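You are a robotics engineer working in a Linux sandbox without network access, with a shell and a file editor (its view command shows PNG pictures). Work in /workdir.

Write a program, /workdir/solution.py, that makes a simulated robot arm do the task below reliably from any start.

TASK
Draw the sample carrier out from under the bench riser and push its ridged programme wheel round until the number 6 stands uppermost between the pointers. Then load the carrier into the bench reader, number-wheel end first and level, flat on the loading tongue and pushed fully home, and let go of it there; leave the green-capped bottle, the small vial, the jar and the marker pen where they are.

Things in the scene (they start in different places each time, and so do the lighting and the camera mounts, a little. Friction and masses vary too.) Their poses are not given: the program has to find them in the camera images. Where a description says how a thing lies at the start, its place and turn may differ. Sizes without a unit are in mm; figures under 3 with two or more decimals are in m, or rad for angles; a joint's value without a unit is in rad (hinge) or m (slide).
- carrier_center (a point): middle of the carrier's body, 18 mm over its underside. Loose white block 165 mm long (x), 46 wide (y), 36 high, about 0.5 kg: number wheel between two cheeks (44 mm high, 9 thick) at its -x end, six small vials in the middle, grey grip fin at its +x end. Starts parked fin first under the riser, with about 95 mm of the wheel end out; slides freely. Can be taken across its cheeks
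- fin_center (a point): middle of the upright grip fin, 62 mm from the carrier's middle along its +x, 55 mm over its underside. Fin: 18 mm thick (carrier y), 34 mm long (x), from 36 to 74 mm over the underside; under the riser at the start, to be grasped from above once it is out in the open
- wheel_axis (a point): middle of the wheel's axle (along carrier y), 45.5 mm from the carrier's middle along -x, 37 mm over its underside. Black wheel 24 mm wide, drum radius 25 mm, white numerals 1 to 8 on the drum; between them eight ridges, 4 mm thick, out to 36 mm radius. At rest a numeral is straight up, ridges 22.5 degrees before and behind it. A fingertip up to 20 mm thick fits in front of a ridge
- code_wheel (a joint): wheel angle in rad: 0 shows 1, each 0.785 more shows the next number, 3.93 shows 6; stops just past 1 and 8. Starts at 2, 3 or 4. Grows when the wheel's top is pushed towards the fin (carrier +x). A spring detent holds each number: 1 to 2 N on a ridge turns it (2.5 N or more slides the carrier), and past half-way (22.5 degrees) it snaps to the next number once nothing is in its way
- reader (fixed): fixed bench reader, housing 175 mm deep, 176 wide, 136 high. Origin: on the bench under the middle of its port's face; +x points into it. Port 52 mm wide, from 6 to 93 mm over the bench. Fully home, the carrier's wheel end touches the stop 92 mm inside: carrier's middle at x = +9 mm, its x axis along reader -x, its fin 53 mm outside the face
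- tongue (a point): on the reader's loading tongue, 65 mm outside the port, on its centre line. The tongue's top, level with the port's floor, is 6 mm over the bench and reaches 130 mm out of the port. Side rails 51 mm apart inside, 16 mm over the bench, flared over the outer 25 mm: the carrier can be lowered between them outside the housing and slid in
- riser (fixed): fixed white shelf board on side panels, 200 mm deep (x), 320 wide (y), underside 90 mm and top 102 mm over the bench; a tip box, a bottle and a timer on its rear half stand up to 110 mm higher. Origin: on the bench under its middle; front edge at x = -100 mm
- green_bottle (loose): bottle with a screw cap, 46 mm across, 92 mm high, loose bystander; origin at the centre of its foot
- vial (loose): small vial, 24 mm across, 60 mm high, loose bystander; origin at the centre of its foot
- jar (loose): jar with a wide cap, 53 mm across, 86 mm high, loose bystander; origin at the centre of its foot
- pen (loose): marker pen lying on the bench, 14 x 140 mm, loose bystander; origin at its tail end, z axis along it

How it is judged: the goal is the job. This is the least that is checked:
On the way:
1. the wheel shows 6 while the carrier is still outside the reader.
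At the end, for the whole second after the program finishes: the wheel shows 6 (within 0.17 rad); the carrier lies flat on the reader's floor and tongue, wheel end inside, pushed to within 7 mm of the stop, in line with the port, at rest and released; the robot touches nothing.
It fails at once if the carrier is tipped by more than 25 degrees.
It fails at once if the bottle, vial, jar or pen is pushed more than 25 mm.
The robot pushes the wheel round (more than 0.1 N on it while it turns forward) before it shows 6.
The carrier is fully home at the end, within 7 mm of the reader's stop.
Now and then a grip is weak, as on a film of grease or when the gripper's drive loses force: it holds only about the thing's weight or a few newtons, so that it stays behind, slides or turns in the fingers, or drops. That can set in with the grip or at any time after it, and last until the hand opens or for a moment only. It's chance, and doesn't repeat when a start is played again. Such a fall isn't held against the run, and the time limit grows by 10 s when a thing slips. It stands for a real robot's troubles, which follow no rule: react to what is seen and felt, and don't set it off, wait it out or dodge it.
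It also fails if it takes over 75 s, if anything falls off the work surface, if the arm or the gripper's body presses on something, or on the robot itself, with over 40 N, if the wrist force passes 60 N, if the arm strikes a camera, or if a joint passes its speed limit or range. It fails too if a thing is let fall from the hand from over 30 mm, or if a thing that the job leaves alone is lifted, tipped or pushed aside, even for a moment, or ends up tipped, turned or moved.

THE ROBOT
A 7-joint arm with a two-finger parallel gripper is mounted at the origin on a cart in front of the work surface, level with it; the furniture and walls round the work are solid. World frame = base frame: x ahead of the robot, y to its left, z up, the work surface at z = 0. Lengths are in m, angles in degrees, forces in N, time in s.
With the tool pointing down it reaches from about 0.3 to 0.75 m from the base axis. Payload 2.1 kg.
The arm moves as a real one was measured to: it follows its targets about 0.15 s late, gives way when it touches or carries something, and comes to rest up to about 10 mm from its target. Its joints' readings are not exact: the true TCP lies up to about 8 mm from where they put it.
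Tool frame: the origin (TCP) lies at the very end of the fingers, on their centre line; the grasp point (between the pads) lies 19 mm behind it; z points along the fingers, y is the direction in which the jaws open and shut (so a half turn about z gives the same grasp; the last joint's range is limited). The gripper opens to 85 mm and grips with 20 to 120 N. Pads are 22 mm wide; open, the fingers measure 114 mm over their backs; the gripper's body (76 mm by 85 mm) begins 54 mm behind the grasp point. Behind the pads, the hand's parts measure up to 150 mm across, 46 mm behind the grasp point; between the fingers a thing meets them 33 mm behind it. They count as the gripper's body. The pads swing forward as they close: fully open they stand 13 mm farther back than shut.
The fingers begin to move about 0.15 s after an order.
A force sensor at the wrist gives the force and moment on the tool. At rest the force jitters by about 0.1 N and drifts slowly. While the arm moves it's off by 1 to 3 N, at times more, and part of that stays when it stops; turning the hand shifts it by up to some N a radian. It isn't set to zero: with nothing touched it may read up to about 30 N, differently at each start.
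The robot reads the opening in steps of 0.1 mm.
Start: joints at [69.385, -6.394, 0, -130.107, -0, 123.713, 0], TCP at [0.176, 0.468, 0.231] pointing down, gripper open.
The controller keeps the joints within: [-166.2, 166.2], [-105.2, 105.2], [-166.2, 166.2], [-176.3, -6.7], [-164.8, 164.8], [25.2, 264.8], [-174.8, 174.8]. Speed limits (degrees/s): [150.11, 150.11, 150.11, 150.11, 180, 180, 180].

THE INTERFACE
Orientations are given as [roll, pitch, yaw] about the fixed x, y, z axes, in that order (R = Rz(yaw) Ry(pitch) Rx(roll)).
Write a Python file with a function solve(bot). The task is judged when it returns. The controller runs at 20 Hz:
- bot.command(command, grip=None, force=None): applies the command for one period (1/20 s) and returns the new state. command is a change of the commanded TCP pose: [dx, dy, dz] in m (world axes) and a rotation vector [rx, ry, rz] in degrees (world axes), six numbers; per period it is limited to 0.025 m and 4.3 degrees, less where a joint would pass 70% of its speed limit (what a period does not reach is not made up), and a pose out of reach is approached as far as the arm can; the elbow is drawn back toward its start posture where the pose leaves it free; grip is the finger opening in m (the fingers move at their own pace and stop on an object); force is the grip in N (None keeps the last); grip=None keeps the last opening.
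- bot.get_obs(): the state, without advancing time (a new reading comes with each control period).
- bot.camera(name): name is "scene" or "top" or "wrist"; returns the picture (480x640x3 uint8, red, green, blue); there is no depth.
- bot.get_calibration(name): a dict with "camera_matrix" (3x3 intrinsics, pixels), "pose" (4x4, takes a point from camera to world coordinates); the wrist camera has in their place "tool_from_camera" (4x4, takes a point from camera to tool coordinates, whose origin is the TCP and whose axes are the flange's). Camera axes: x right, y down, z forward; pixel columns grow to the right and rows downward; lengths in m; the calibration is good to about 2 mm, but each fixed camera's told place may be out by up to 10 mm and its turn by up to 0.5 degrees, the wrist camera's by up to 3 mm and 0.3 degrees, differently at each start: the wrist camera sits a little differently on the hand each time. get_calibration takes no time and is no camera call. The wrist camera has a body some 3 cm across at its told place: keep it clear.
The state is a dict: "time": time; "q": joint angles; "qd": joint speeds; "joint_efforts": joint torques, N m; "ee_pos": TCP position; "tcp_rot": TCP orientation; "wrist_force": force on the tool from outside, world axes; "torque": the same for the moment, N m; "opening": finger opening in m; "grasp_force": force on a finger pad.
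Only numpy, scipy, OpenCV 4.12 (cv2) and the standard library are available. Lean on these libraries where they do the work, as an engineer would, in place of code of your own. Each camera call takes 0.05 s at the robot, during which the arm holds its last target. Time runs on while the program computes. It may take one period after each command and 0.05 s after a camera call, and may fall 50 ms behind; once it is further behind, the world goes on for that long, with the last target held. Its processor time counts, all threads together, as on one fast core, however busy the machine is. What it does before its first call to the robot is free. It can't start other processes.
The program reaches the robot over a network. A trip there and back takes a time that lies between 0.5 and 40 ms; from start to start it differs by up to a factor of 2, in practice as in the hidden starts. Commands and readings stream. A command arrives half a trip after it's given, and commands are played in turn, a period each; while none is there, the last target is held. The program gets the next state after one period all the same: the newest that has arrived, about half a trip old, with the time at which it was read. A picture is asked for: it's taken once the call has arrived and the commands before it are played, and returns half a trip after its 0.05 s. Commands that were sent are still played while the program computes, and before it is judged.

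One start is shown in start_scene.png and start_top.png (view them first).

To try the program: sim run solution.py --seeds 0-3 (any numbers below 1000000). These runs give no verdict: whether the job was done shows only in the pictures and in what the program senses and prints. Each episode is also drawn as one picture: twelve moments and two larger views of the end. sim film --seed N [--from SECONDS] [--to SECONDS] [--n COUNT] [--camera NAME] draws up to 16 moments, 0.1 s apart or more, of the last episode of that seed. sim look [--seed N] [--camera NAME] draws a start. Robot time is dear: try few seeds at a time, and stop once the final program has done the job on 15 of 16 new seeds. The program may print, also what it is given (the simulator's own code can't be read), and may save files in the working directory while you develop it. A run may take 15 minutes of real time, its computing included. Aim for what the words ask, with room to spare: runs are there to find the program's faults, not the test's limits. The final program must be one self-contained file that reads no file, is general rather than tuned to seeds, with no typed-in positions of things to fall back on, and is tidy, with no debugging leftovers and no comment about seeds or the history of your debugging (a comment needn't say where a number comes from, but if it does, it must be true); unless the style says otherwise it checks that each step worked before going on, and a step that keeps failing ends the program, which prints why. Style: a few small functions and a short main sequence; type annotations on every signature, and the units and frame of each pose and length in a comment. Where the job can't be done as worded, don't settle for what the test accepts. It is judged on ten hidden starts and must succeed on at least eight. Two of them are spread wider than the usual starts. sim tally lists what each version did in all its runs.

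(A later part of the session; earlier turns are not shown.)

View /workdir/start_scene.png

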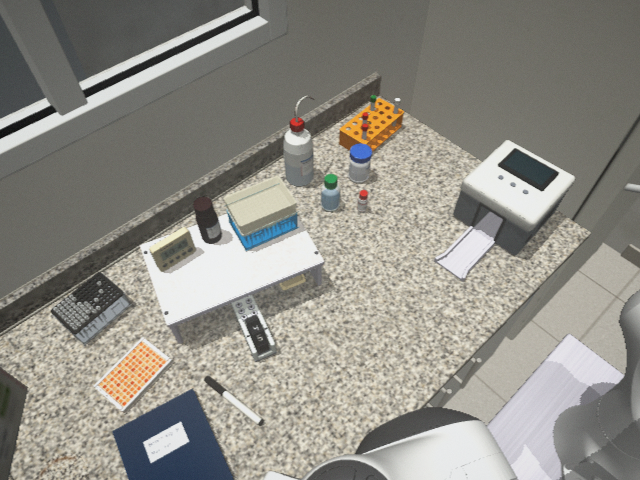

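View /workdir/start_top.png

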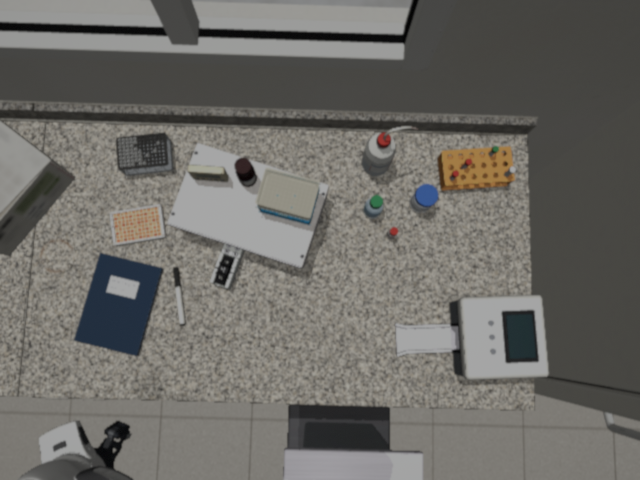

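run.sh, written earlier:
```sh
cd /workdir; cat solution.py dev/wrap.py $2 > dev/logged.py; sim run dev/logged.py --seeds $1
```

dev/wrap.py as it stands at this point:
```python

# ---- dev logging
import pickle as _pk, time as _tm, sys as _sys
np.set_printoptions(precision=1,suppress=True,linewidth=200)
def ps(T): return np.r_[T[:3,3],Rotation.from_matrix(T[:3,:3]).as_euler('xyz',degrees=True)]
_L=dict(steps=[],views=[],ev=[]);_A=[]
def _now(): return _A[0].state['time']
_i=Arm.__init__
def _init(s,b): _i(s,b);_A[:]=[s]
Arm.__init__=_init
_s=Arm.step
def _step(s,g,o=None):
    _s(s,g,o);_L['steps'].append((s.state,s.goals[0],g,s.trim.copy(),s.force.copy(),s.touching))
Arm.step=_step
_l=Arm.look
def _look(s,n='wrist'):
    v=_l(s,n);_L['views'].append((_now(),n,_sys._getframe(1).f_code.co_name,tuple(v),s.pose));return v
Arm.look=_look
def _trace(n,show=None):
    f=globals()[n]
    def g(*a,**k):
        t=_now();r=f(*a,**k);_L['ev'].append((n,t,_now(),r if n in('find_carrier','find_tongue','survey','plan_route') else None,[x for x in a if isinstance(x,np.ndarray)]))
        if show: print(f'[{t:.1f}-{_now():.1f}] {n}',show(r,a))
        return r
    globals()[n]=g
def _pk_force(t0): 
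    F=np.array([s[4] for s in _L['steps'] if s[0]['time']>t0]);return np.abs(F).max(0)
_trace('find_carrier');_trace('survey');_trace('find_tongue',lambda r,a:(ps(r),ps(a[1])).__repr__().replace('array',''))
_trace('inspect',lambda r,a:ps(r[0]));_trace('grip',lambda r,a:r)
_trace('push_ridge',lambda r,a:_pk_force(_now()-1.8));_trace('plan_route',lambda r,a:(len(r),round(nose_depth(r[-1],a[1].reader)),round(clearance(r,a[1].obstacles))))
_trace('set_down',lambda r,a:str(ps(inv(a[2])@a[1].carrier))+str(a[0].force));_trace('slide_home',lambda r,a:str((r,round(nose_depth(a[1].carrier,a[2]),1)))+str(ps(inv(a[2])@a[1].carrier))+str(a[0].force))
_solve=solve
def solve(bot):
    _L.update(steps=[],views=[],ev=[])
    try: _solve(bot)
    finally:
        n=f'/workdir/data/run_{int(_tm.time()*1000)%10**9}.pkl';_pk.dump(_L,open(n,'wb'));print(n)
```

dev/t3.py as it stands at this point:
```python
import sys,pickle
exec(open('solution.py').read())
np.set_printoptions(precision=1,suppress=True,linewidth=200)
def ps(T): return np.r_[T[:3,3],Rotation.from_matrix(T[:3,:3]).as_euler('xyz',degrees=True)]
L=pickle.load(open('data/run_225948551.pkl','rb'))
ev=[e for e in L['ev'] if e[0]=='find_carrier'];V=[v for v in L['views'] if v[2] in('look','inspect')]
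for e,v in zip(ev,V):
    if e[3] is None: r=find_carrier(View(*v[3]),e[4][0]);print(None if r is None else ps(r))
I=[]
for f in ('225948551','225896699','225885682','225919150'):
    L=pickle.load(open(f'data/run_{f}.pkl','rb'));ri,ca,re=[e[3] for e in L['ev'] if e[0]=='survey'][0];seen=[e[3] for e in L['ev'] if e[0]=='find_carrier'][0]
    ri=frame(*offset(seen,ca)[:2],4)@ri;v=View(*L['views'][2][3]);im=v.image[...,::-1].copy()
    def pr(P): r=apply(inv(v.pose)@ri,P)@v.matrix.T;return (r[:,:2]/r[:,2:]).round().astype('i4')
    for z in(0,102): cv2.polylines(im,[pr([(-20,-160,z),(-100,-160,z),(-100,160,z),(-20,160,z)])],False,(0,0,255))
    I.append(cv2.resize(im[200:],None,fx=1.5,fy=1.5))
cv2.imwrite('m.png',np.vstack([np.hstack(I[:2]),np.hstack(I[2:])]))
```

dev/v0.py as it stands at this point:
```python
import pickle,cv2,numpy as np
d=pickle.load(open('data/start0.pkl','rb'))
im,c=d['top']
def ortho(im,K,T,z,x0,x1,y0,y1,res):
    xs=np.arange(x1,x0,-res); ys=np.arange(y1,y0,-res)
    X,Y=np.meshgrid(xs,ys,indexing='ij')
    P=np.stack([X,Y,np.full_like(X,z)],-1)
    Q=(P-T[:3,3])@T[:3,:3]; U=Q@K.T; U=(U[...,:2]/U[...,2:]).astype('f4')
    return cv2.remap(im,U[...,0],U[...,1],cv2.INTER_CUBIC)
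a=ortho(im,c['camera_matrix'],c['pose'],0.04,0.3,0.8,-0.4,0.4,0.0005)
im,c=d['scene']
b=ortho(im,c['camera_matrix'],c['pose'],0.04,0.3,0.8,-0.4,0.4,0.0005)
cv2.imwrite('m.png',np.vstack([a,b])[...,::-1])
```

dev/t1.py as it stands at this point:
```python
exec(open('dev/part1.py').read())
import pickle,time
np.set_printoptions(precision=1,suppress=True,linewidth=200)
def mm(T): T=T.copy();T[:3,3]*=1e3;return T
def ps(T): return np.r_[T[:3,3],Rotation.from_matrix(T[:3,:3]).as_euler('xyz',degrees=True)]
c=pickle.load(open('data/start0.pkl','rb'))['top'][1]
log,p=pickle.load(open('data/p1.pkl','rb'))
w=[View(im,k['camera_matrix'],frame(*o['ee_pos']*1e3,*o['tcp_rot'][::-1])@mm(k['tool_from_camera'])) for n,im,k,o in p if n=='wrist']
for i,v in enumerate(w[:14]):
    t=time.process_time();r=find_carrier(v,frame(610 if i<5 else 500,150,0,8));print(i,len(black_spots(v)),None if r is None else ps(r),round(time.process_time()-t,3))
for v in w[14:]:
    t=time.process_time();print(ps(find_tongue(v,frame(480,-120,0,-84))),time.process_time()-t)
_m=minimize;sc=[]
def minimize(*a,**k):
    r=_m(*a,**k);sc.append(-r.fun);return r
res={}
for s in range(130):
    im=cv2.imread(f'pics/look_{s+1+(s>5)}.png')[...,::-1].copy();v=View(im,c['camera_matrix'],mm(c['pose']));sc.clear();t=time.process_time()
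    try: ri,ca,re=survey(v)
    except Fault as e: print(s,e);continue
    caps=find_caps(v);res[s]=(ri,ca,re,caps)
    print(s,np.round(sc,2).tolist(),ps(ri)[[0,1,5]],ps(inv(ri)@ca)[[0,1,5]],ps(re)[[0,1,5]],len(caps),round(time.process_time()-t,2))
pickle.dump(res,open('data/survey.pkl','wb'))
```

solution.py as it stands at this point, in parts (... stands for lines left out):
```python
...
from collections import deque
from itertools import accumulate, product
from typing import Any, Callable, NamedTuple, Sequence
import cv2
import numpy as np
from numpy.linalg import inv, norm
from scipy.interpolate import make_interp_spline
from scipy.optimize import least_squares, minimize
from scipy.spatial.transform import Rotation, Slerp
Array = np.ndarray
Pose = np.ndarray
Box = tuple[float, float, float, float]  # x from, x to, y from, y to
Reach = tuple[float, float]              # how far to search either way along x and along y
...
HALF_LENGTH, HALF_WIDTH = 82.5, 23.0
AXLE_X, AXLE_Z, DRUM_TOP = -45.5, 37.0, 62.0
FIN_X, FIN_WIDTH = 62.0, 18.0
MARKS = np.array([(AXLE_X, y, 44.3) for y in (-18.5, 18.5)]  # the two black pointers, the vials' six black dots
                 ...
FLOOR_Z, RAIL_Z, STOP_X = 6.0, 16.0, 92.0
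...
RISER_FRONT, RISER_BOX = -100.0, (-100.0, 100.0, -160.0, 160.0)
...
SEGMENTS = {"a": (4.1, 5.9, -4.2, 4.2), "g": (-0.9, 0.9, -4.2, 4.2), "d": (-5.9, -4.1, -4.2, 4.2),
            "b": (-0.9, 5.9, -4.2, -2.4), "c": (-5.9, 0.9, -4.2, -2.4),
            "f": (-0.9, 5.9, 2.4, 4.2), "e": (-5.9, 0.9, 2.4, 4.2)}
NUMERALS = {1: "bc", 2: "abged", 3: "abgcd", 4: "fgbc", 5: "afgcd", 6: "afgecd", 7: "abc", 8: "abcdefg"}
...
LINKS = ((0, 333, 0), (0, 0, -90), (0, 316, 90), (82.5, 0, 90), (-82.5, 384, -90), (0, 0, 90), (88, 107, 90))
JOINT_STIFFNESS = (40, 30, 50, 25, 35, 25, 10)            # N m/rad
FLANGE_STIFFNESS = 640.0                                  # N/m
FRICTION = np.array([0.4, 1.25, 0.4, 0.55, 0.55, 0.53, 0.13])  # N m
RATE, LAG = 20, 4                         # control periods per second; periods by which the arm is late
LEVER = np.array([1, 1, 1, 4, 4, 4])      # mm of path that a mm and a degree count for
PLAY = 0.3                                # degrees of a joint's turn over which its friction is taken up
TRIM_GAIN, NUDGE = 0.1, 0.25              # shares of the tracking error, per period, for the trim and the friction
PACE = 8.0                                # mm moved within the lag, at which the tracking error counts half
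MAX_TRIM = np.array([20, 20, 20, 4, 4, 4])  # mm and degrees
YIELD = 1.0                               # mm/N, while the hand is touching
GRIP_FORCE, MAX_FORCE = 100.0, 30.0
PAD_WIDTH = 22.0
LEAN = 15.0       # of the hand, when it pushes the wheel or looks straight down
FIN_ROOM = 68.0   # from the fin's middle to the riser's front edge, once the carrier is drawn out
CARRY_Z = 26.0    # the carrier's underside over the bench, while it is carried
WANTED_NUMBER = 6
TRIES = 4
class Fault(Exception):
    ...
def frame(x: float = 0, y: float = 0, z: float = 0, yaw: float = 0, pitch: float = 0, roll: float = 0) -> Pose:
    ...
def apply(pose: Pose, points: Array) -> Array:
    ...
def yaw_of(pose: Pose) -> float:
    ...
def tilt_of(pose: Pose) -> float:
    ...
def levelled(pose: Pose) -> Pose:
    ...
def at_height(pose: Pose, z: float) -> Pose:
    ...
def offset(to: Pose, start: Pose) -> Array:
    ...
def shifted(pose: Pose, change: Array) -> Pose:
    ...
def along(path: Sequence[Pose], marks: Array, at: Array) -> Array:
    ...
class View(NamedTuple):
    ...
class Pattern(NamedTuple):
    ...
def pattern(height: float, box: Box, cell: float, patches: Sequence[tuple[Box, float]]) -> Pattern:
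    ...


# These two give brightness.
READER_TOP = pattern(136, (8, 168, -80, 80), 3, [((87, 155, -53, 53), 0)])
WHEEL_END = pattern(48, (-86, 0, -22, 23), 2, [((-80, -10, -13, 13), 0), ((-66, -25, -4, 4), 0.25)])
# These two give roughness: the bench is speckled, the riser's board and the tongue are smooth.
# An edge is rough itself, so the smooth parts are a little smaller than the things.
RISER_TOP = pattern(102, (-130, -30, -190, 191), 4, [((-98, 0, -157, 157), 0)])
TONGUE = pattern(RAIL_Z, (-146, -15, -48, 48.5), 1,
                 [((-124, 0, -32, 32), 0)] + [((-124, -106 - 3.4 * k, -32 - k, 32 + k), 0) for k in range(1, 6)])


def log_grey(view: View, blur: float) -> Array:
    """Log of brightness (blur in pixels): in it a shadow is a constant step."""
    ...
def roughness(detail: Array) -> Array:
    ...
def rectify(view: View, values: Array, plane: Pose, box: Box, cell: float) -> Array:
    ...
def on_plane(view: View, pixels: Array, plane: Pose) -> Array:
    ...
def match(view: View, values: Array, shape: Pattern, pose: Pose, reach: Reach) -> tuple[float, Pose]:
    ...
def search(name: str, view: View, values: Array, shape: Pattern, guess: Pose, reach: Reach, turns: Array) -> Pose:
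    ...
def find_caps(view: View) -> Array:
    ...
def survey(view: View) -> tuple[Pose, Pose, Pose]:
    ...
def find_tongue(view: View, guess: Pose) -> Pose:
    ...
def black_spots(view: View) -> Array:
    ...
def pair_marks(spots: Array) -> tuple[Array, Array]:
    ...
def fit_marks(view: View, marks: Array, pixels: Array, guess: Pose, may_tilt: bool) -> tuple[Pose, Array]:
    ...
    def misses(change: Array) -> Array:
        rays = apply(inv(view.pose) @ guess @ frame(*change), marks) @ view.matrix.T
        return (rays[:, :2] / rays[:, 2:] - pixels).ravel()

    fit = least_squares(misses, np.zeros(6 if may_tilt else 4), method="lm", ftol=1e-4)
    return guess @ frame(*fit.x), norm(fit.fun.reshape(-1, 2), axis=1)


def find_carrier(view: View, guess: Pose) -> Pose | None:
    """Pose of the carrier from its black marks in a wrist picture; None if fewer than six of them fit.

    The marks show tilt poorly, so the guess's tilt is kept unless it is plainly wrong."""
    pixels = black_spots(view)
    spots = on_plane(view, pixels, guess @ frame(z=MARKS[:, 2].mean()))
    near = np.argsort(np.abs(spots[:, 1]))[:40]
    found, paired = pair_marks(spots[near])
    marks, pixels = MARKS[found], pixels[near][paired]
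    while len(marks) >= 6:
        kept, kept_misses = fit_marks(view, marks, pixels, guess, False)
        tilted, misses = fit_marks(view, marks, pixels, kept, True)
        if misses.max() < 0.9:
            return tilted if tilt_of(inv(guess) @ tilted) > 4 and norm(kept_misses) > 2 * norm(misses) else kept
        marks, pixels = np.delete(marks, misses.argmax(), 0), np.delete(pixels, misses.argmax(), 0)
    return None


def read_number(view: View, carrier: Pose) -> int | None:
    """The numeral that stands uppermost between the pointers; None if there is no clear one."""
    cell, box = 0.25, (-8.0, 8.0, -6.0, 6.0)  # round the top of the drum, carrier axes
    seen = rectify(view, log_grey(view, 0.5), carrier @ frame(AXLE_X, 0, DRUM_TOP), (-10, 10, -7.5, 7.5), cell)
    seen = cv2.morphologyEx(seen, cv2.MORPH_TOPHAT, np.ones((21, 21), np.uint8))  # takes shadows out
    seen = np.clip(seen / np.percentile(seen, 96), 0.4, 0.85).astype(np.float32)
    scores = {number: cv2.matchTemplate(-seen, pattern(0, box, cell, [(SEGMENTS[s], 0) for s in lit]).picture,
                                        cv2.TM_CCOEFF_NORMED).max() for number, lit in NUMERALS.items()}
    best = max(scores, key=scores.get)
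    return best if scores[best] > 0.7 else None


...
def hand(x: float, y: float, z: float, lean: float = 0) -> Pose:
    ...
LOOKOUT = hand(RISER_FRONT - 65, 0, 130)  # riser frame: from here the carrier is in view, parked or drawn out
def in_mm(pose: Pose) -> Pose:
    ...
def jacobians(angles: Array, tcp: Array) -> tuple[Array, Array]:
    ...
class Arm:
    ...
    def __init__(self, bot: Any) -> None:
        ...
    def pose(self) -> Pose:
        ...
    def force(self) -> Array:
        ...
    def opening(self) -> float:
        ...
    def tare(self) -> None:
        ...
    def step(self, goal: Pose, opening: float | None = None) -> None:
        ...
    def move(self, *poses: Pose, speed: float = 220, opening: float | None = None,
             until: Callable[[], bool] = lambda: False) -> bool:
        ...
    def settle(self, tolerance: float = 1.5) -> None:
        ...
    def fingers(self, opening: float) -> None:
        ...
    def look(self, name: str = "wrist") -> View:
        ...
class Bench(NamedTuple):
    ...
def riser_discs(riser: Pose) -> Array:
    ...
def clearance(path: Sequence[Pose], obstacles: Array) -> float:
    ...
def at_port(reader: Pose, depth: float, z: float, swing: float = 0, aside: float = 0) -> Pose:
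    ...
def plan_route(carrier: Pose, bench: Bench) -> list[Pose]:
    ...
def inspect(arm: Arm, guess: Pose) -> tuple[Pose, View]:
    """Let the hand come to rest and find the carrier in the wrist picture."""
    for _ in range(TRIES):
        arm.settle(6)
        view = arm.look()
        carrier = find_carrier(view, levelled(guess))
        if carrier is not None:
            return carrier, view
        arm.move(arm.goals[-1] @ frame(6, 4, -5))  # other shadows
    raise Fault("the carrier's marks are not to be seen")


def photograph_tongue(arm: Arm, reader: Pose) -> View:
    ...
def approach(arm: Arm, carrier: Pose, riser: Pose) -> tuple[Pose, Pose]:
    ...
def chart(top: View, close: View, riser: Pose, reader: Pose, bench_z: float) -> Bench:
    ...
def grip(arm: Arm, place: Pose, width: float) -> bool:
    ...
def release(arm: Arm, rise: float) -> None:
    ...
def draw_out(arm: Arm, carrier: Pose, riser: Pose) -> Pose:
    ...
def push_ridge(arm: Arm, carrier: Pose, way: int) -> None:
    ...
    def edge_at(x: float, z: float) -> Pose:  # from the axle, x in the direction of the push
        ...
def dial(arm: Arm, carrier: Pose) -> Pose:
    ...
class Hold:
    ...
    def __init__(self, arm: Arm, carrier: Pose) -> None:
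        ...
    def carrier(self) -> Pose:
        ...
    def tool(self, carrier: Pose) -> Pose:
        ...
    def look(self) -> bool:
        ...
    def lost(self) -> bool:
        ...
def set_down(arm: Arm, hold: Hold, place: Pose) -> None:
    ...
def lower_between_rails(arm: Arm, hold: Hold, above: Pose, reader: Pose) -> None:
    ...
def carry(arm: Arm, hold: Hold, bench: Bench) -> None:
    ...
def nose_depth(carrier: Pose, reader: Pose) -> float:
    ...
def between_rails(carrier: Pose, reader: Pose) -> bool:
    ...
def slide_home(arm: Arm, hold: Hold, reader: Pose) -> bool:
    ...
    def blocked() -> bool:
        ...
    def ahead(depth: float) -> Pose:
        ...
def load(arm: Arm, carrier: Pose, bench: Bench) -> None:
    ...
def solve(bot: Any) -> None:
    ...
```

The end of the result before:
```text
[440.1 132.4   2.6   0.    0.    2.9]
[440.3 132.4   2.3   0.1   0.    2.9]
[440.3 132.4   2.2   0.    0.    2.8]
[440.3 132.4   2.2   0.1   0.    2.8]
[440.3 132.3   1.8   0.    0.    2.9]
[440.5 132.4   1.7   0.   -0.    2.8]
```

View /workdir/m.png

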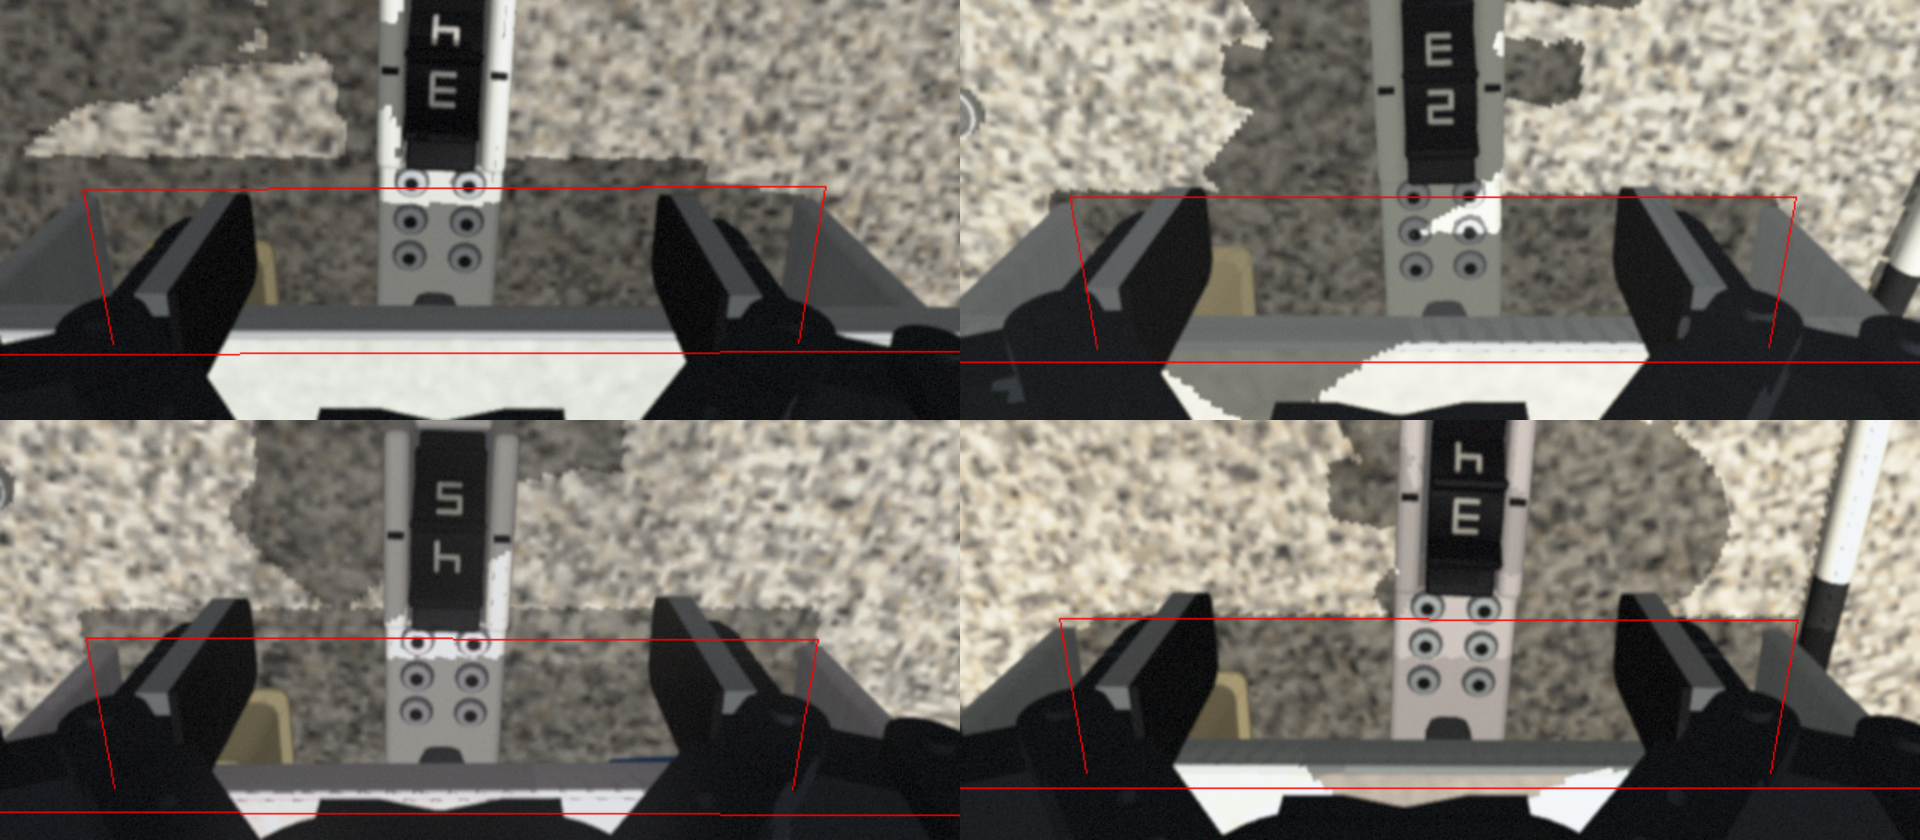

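```bash
cd /workdir; python3 - <<'E'
exec(open('dev/ed.py').read())
rep("(-98, 0, -157, 157)","(-93, 0, -155, 155)")
save()
E
cat >> dev/wrap.py <<'E'
def _carry_show(r,a):
    t=[e for e in _L['ev'] if e[0]=='plan_route'][-1][1];S=[s for s in _L['steps'] if s[0]['time']>t+1.2]
    return 'peak Fxy',round(max([norm(s[4][:2]) for s in S]+[0]),1)
_trace('carry',_carry_show)
E
cat > dev/after.py <<'E'
_s0=_solve
def _solve(bot):
    _s0(bot);a=_A[0];print('end',_now());a.tare()
    a.move(frame(z=130)@a.goals[-1],frame(200,450,250,69)@hand(0,0,0),speed=300);a.settle(np.inf)
    v=a.look('top');c0=find_caps(View(*_L['views'][0][3]));c1=find_caps(v)
    print('caps moved',[round(norm(c1-c,axis=1).min(),1) for c in c0 if c[0]<800 and c[1]<100]);a.look('scene')
E
bash dev/run.sh 7,13,81,119 dev/after.py 2>&1 | tee dev/out.txt
```

```text
seed 7: ran (56.03 s, 0.38 s of it while the program computed)
  peaks (forces smoothed over 0.04 s; joint_speed as a share of its limit): {'wrist_N': 13.67, 'joint_speed': 0.48}
  printed:
    [7.0-7.4] inspect [527.8 116.2   8.    0.    0.  -22.9]
    [7.4-10.4] grip True
    [13.7-14.1] inspect [417.6 161.2   3.4   0.    0.  -22. ]
    [14.6-15.8] inspect [417.  159.2   2.3   0.    0.  -21.9]
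    the wheel shows 2
    [15.8-18.9] push_ridge [3.4 0.9 3.6]
    [19.5-20.1] inspect [417.3 159.7   3.    0.    0.  -21.9]
    the wheel shows 3
    [20.1-23.1] push_ridge [3.6 1.  4.6]
    [23.7-24.3] inspect [417.4 159.6   3.5   0.    0.  -21.9]
    the wheel shows 4
    [24.3-27.3] push_ridge [3.4 0.9 4.1]
    [27.9-28.4] inspect [417.2 159.7   2.8   0.    0.  -21.9]
    the wheel shows 5
    [28.4-31.4] push_ridge [3.  0.7 3.9]
    [32.0-32.6] inspect [417.4 159.6   3.4   0.    0.  -21.9]
    the wheel shows 6
    [32.6-32.6] find_tongue (([ 481.7, -213.4,    3.4,    0. ,    0. ,  -99.4]), ([ 479.7, -206. ,    3.4,    0. ,    0. ,  -99.1]))
    [32.6-35.3] grip True
    [35.4-35.4] plan_route (5, 16, 9)
    [45.3-46.2] set_down [-0.1 -0.4  1.6 -0.1  0.   0.1][-1.7  1.5  6.4]
    [35.4-46.2] carry ('peak Fxy', np.float64(2.3))
    [46.3-48.7] slide_home (True, 91.7)[  9.2   1.4   8.6  -0.7  -0.1 179.6][0.2 9.2 5.7]
    [50.2-51.0] inspect [ 482.5 -221.8   10.2    0.     0.    79.7]
    stop felt: True; seen 1.3 mm short of it
    done
    end 51.0167
    caps moved [np.float64(0.3), np.float64(0.7), np.float64(0.2)]
    /workdir/data/run_226107197.pkl
seed 13: ran (50.09 s, 0.24 s of it while the program computed)
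  peaks (forces smoothed over 0.04 s; joint_speed as a share of its limit): {'wrist_N': 11.22, 'joint_speed': 0.44}
  printed:
    [6.6-7.4] inspect [613.8 163.7   6.3   0.    0.    7. ]
    [7.4-10.3] grip True
    [13.5-13.9] inspect [500.1 149.6   5.6   0.    0.    6.8]
    [14.4-15.0] inspect [500.5 147.9   5.2   0.    0.    6.6]
    the wheel shows 4
    [15.0-18.0] push_ridge [2.9 0.5 4.3]
    [18.6-19.0] inspect [500.2 148.    5.1   0.    0.    6.7]
    the wheel shows 5
    [19.0-22.0] push_ridge [2.5 0.7 3. ]
    [22.6-23.0] inspect [500.3 148.    5.3   0.    0.    6.6]
    the wheel shows 6
    [23.0-23.0] find_tongue (([ 589.1, -201.2,    5.3,    0. ,    0. ,  -99.7]), ([ 594.6, -191.6,    5.3,    0. ,    0. ,  -98.9]))
    [23.0-25.7] grip True
    [25.8-25.8] plan_route (5, 10, 16)
    the carry is broken off; putting the carrier down
    [27.0-27.5] set_down [-0.1 -0.  -0.8 -0.  -0.   0. ][-0.5 -0.1  5.4]
    [25.8-27.5] carry ('peak Fxy', np.float64(1.0))
    [29.0-29.6] inspect [500.5 147.2   4.7   0.    0.    6.5]
    stop felt: False; seen 397.4 mm short of it
    [29.6-32.0] grip True
    [32.1-32.1] plan_route (5, 10, 16)
    [39.6-40.6] set_down [0.4 0.2 1.4 0.  0.1 0.1][-1.5  1.9  6.9]
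    [32.1-40.6] carry ('peak Fxy', np.float64(2.4))
    [40.6-43.1] slide_home (True, 93.0)[ 10.5  -0.8   8.2  -0.3   0.4 179.8][ 0.2 11.9  5.8]
    [44.6-45.6] inspect [ 587.6 -209.8   13.5    0.     0.    79.6]
    stop felt: True; seen 0.8 mm short of it
    done
    end 45.6
    caps moved [np.float64(0.2), np.float64(0.6), np.float64(2.2)]
    /workdir/data/run_226113513.pkl
seed 81: ran (47.08 s, 0.38 s of it while the program computed)
  peaks (forces smoothed over 0.04 s; joint_speed as a share of its limit): {'wrist_N': 13.37, 'joint_speed': 0.45}
  printed:
    [6.2-7.0] inspect [581.4 220.5   6.9   0.    0.   13.9]
    [7.0-9.9] grip True
    [13.2-13.6] inspect [463.9 192.    4.9   0.    0.   14.6]
    [14.1-14.7] inspect [464.7 190.9   5.5   0.    0.   14.7]
    the wheel shows 3
    [14.7-17.7] push_ridge [2.6 0.9 3.1]
    [18.3-18.7] inspect [464.4 190.7   5.4   0.    0.   14.6]
    the wheel shows 4
    [18.7-21.6] push_ridge [2.8 2.1 2.3]
    [22.2-22.7] inspect [464.4 190.7   5.5   0.    0.   14.7]
    the wheel shows 5
    [22.7-25.6] push_ridge [2.5 1.3 2.4]
    [26.2-26.6] inspect [464.4 190.8   5.5   0.    0.   14.7]
    the wheel shows 6
    [26.6-26.6] find_tongue (([ 612.4, -101.6,    5.5,    0. ,    0. ,  -97.5]), ([594.9, -95.3,   5.5,   0. ,   0. , -96.3]))
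    [26.6-29.4] grip True
    [29.4-29.4] plan_route (5, 16, 11)
    [36.7-37.7] set_down [0.3 0.1 1.7 0.  0.1 0.1][-1.3  1.9  6.6]
    [29.4-37.7] carry ('peak Fxy', np.float64(2.4))
    [37.7-40.2] slide_home (True, 91.7)[  9.2  -0.3   8.7  -0.3  -0.1 179.8][0.5 9.5 4.5]
    [41.7-42.6] inspect [ 611.3 -109.    12.9    0.     0.    81.8]
    stop felt: True; seen 2.0 mm short of it
    done
    end 42.6417
    caps moved [np.float64(0.0), np.float64(0.0), np.float64(0.5), np.float64(0.2)]
    /workdir/data/run_226085238.pkl
seed 119: ran (50.67 s, 0.31 s of it while the program computed)
  peaks (forces smoothed over 0.04 s; joint_speed as a share of its limit): {'wrist_N': 12.43, 'joint_speed': 0.44}
  printed:
    [7.5-8.1] inspect [650.5 124.7   8.2   0.    0.    6.2]
    [8.1-10.9] grip True
    [14.2-14.6] inspect [531.5 112.1   5.6   0.    0.    6.9]
    [15.1-15.7] inspect [531.9 110.8   4.4   0.    0.    7. ]
    the wheel shows 3
    [15.7-18.7] push_ridge [2.8 0.6 3.8]
    [19.3-19.8] inspect [531.5 110.9   5.    0.    0.    6.9]
    the wheel shows 4
    [19.8-22.8] push_ridge [3.  2.  4.5]
    [23.4-23.8] inspect [531.6 110.6   5.1   0.    0.    6.9]
    the wheel shows 5
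    [23.8-26.8] push_ridge [3.3 2.2 4.6]
    [27.4-27.9] inspect [531.6 110.8   5.1   0.    0.    6.9]
    the wheel shows 6
    [27.9-27.9] find_tongue (([ 648.4, -212.1,    5.1,    0. ,    0. ,  -91.9]), ([ 644.2, -199.7,    5.1,    0. ,    0. ,  -91.2]))
    [27.9-30.6] grip True
    [30.7-30.7] plan_route (5, 16, 5)
    [39.7-40.6] set_down [ 0.1 -0.2  2.2  0.1  0.1  0.1][-1.5  2.2  6.4]
    [30.7-40.6] carry ('peak Fxy', np.float64(3.2))
    [40.7-43.1] slide_home (True, 93.2)[ 10.7   0.2   9.1  -0.6   0.4 179.7][ 0.  10.4  6.7]
    [44.6-45.7] inspect [ 648.4 -221.    12.1    0.     0.    87.4]
    stop felt: True; seen 0.6 mm short of it
    done
    end 45.6583
    caps moved [np.float64(0.2), np.float64(0.0), np.float64(0.6), np.float64(21.2)]
    /workdir/data/run_226108875.pkl
seed 7 drawn, picture: /workdir/pics/film_17_7.png
seed 13 drawn, picture: /workdir/pics/film_17_13.png
seed 81 drawn, picture: /workdir/pics/film_17_81.png
seed 119 drawn, picture: /workdir/pics/film_17_119.png
4 run
```

```bash
cd /workdir; cat > dev/ba.py <<'E'
import sys,pickle
exec(open('solution.py').read());I=[]
np.set_printoptions(precision=1,suppress=True,linewidth=200)
for f in sys.argv[1:]:
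    L=pickle.load(open(f'data/run_{f}.pkl','rb'));V=[View(*v[3]) for v in L['views'] if v[1]=='top']
    for v in V: print(find_caps(v).round(1).tolist())
    I.append(np.hstack([cv2.resize(v.image[130:330,290:530,::-1],None,fx=4,fy=4,interpolation=cv2.INTER_CUBIC) for v in V]))
cv2.imwrite('m.png',np.vstack(I))
E
python3 dev/ba.py 226108875 226113513
```

View /workdir/m.png

```text
[[873.8, -42.7, 12.0], [825.1, -245.2, 12.0], [795.9, -214.1, 12.0], [621.1, -14.1, 12.0], [848.0, -300.9, 23.0], [757.9, -128.0, 23.0], [842.7, -145.6, 27.0], [758.7, 97.7, 27.0], [373.7, 516.7, 27.0]]
[[873.8, -42.7, 12.0], [825.0, -245.3, 12.0], [796.0, -214.3, 12.0], [621.1, -14.1, 12.0], [848.0, -300.9, 23.0], [757.9, -128.6, 23.0], [842.7, -145.7, 27.0], [762.2, 76.8, 27.0], [373.5, 517.8, 27.0]]
[[881.5, -46.9, 12.0], [834.1, -251.1, 12.0], [804.5, -219.7, 12.0], [625.2, -2.5, 12.0], [719.7, -96.5, 23.0], [801.5, -138.3, 27.0], [762.6, 67.2, 27.0], [754.5, 100.4, 27.0], [747.2, 131.7, 27.0]]
[[881.5, -46.9, 12.0], [834.0, -250.7, 12.0], [804.7, -219.8, 12.0], [625.4, -2.6, 12.0], [719.9, -97.0, 23.0], [801.5, -138.5, 27.0], [763.2, 65.0, 27.0], [755.7, 95.6, 27.0], [745.9, 136.2, 27.0]]
```

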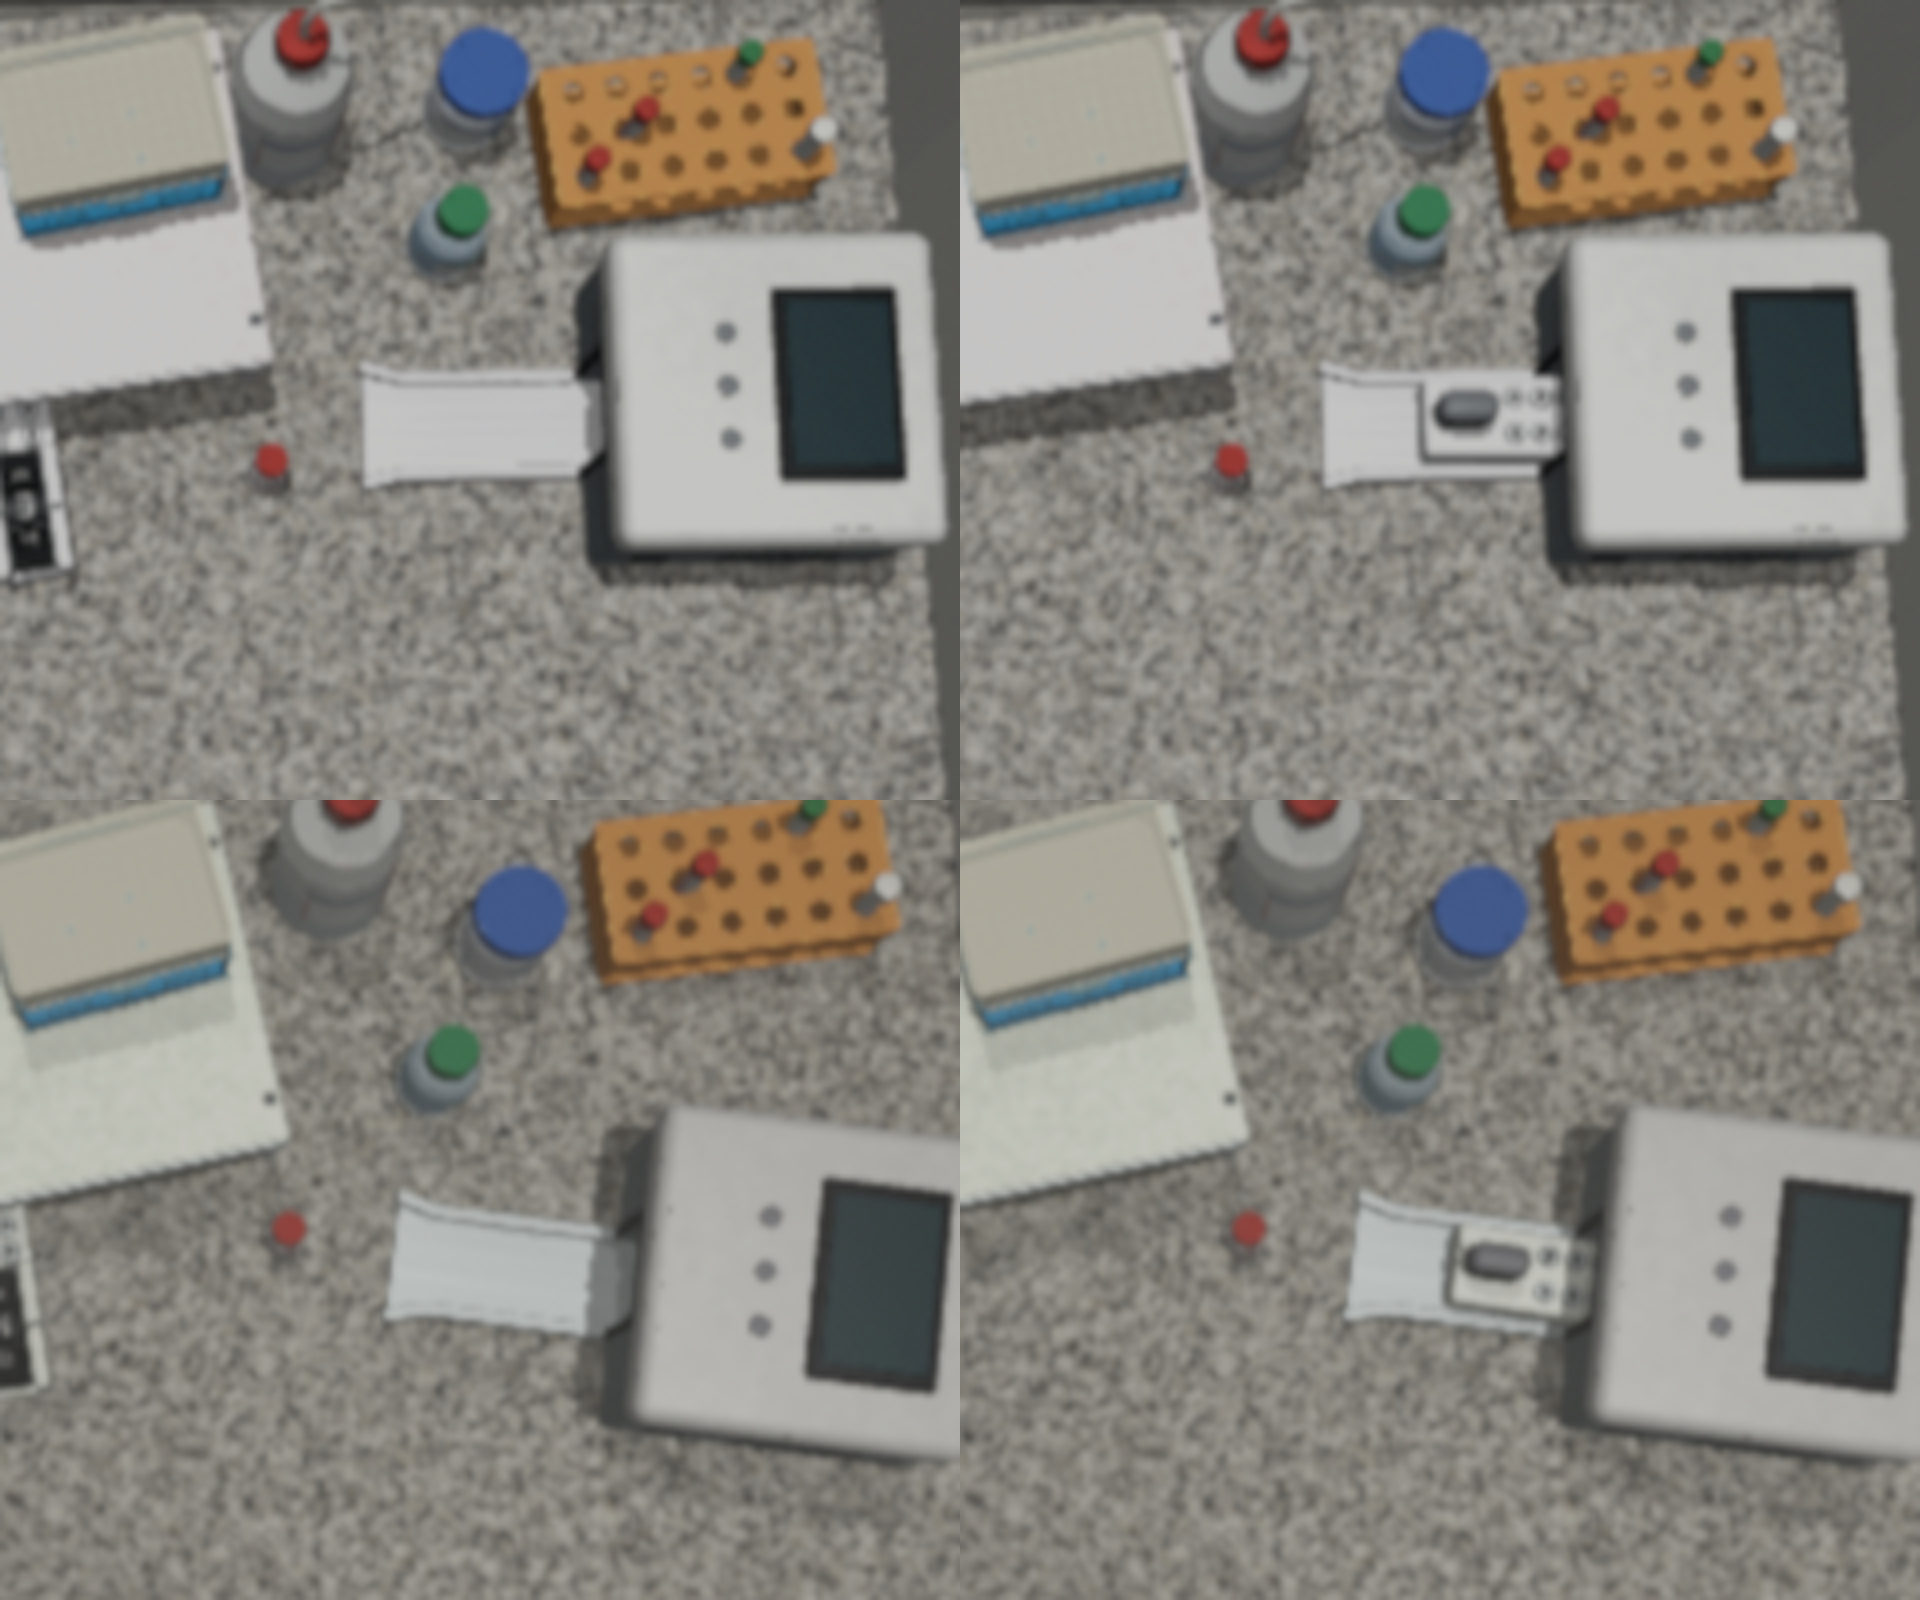

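```bash
cd /workdir; cat > dev/t4.py <<'E'
import sys,pickle,glob
exec(open('solution.py').read().replace("    return best if scores","    SC.append(sorted(scores.values())[-2:])\n    return best if scores"));SC=[]
np.set_printoptions(precision=2,suppress=True,linewidth=200);rng=np.random.default_rng(0)
C=[];T=[]
for f in sorted(glob.glob('data/run_*'))[1:]:
    L=pickle.load(open(f,'rb'));ev=[e for e in L['ev'] if e[0]=='find_carrier'];V=[v for v in L['views'] if v[2] in('look','inspect')]
    for i,(e,v) in enumerate(zip(ev,V)):
        if e[3] is not None and (v[2]=='inspect' or i%6==0): C.append((View(*v[3]),e[4][0],e[3],v[2]=='inspect' and abs((inv(e[3])@v[4])[0,3]-45)<8 and abs(tilt_of(v[4])-165)<4))
    T+=[(View(*L['views'][1][3]),e[4][0],e[3]) for e in L['ev'] if e[0]=='find_tongue']
N=[read_number(v,r) if d else 0 for v,g,r,d in C]
def deg(v,gain,haze,blur,noise):
    im=v.image.astype('f4');im=cv2.GaussianBlur(im,(0,0),blur) if blur else im
    return v._replace(image=np.clip(im*gain+haze+rng.normal(0,noise,im.shape),0,255).astype('u1'))
for d in [(1,0,0,0),(.55,0,0,2),(1.4,0,0,0),(.85,20,0,0),(.8,35,0,0),(1,0,1.,0),(1,0,0,6),(.7,15,.8,4)]:
    SC.clear();miss=0;E=[];bad=0;n=0
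    for (v,g,r,dl),k in zip(C,N):
        w=deg(v,*d);p=find_carrier(w,g)
        if p is None: miss+=1;continue
        E.append(norm(apply(p,[15,0,39])-apply(r,[15,0,39])))
        if dl: n+=1;bad+=read_number(w,p)!=k
    s=np.array(SC);TE=np.array([offset(find_tongue(deg(v,*d),at_height(g,r[2,3])),find_tongue(v,at_height(g,r[2,3])))[[0,1,5]] for v,g,r in T])
    print(d,'miss',miss,'/',len(C),'err',np.percentile(E,[50,95,100]),'num bad',bad,'/',n,'score min',s[:,1].min().round(2),'margin',(s[:,1]-s[:,0]).min().round(3),'tongue',abs(TE).max(0))
c=pickle.load(open('data/start0.pkl','rb'))['top'][1];R=[]
for s in range(130):
    v=View(cv2.imread(f'pics/look_{s+1+(s>5)}.png')[...,::-1].copy(),c['camera_matrix'],in_mm(c['pose']));ri,ca,re=survey(v);caps=find_caps(v)
    R.append((s,clearance([ca,ca@frame(-120)],caps),((caps[:,2]==12)&(caps[:,1]>-175)&(norm(caps[:,:2]-[870,-45],axis=1)>35)).sum(),((caps[:,2]==23)&(caps[:,1]>-270)).sum(),(inv(ri)@ca)[0,3]))
R=np.array(R);print(R[R[:,1].argsort()[:4]],R[(R[:,2]<1)|(R[:,3]<1)],R[:,4].mean())
E
OMP_NUM_THREADS=1 OPENBLAS_NUM_THREADS=1 python3 dev/t4.py
```

```text
(1, 0, 0, 0) miss 0 / 133 err [0. 0. 0.] num bad 0 / 51 score min 0.89 margin 0.052 tongue [0. 0. 0.]
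(0.55, 0, 0, 2) miss 0 / 133 err [0.08 0.33 0.78] num bad 0 / 51 score min 0.89 margin 0.054 tongue [0.45 0.18 0.38]
(1.4, 0, 0, 0) miss 0 / 133 err [0.07 0.29 1.37] num bad 0 / 51 score min 0.85 margin 0.048 tongue [0.46 1.18 0.37]
(0.85, 20, 0, 0) miss 1 / 133 err [0.13 0.47 0.93] num bad 0 / 51 score min 0.89 margin 0.055 tongue [0.3  0.12 0.3 ]
(0.8, 35, 0, 0) miss 6 / 133 err [0.12 0.47 1.01] num bad 0 / 51 score min 0.87 margin 0.054 tongue [0.29 0.08 0.22]
(1, 0, 1.0, 0) miss 0 / 133 err [0.12 0.36 0.56] num bad 0 / 51 score min 0.84 margin 0.054 tongue [0.45 0.53 0.31]
(1, 0, 0, 6) miss 0 / 133 err [0.09 0.3  1.19] num bad 0 / 51 score min 0.89 margin 0.051 tongue [0.33 0.26 0.28]
(0.7, 15, 0.8, 4) miss 2 / 133 err [0.13 0.44 0.93] num bad 0 / 51 score min 0.85 margin 0.051 tongue [0.34 0.37 0.3 ]
[[  39.      0.28    1.      1.   -111.76]
 [  24.      1.5     1.      1.   -112.71]
 [ 115.      2.18    1.      1.   -112.25]
 [ 112.      2.99    3.      1.   -111.6 ]] [[  71.     30.43    1.      0.   -113.17]
 [ 100.     59.29    1.      0.   -113.26]
 [ 114.     10.07    0.      1.   -113.89]
 [ 116.      9.51    1.      0.   -113.7 ]
 [ 122.     80.12    3.      0.   -112.  ]] -113.87421041809527
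```

```bash
cd /workdir; cat > dev/t5.py <<'E'
import pickle
exec(open('solution.py').read())
c=pickle.load(open('data/start0.pkl','rb'))['top'][1];R=[];I={}
for s in range(130):
    v=View(cv2.imread(f'pics/look_{s+1+(s>5)}.png')[...,::-1].copy(),c['camera_matrix'],in_mm(c['pose']));ri,ca,re=survey(v);caps=find_caps(v)
    k=(np.abs(apply(inv(ri),caps*[1,1,0])[:,:2])>[100,160]).any(1);R.append((round(clearance([ca,ca@frame(-120)],caps[k])),s))
    im=v.image[...,::-1].copy()
    for x,y,r in caps: p=apply(inv(v.pose),[x,y,70])@v.matrix.T;cv2.circle(im,(int(p[0]/p[2]),int(p[1]/p[2])),14,(0,255,255))
    I[s]=cv2.resize(im[100:360,220:540],None,fx=2,fy=2)
R.sort();print(R[:6]);S=[39,114,71,100,116,122]+[r[1] for r in R[:3]]
cv2.imwrite('m.png',np.vstack([np.hstack([I[s] for s in S[i:i+3]]) for i in(0,3,6)]))
E
OMP_NUM_THREADS=1 python3 dev/t5.py
```

View /workdir/m.png

```text
[(78, 89), (90, 123), (100, 107), (109, 119), (133, 124), (136, 13)]
```

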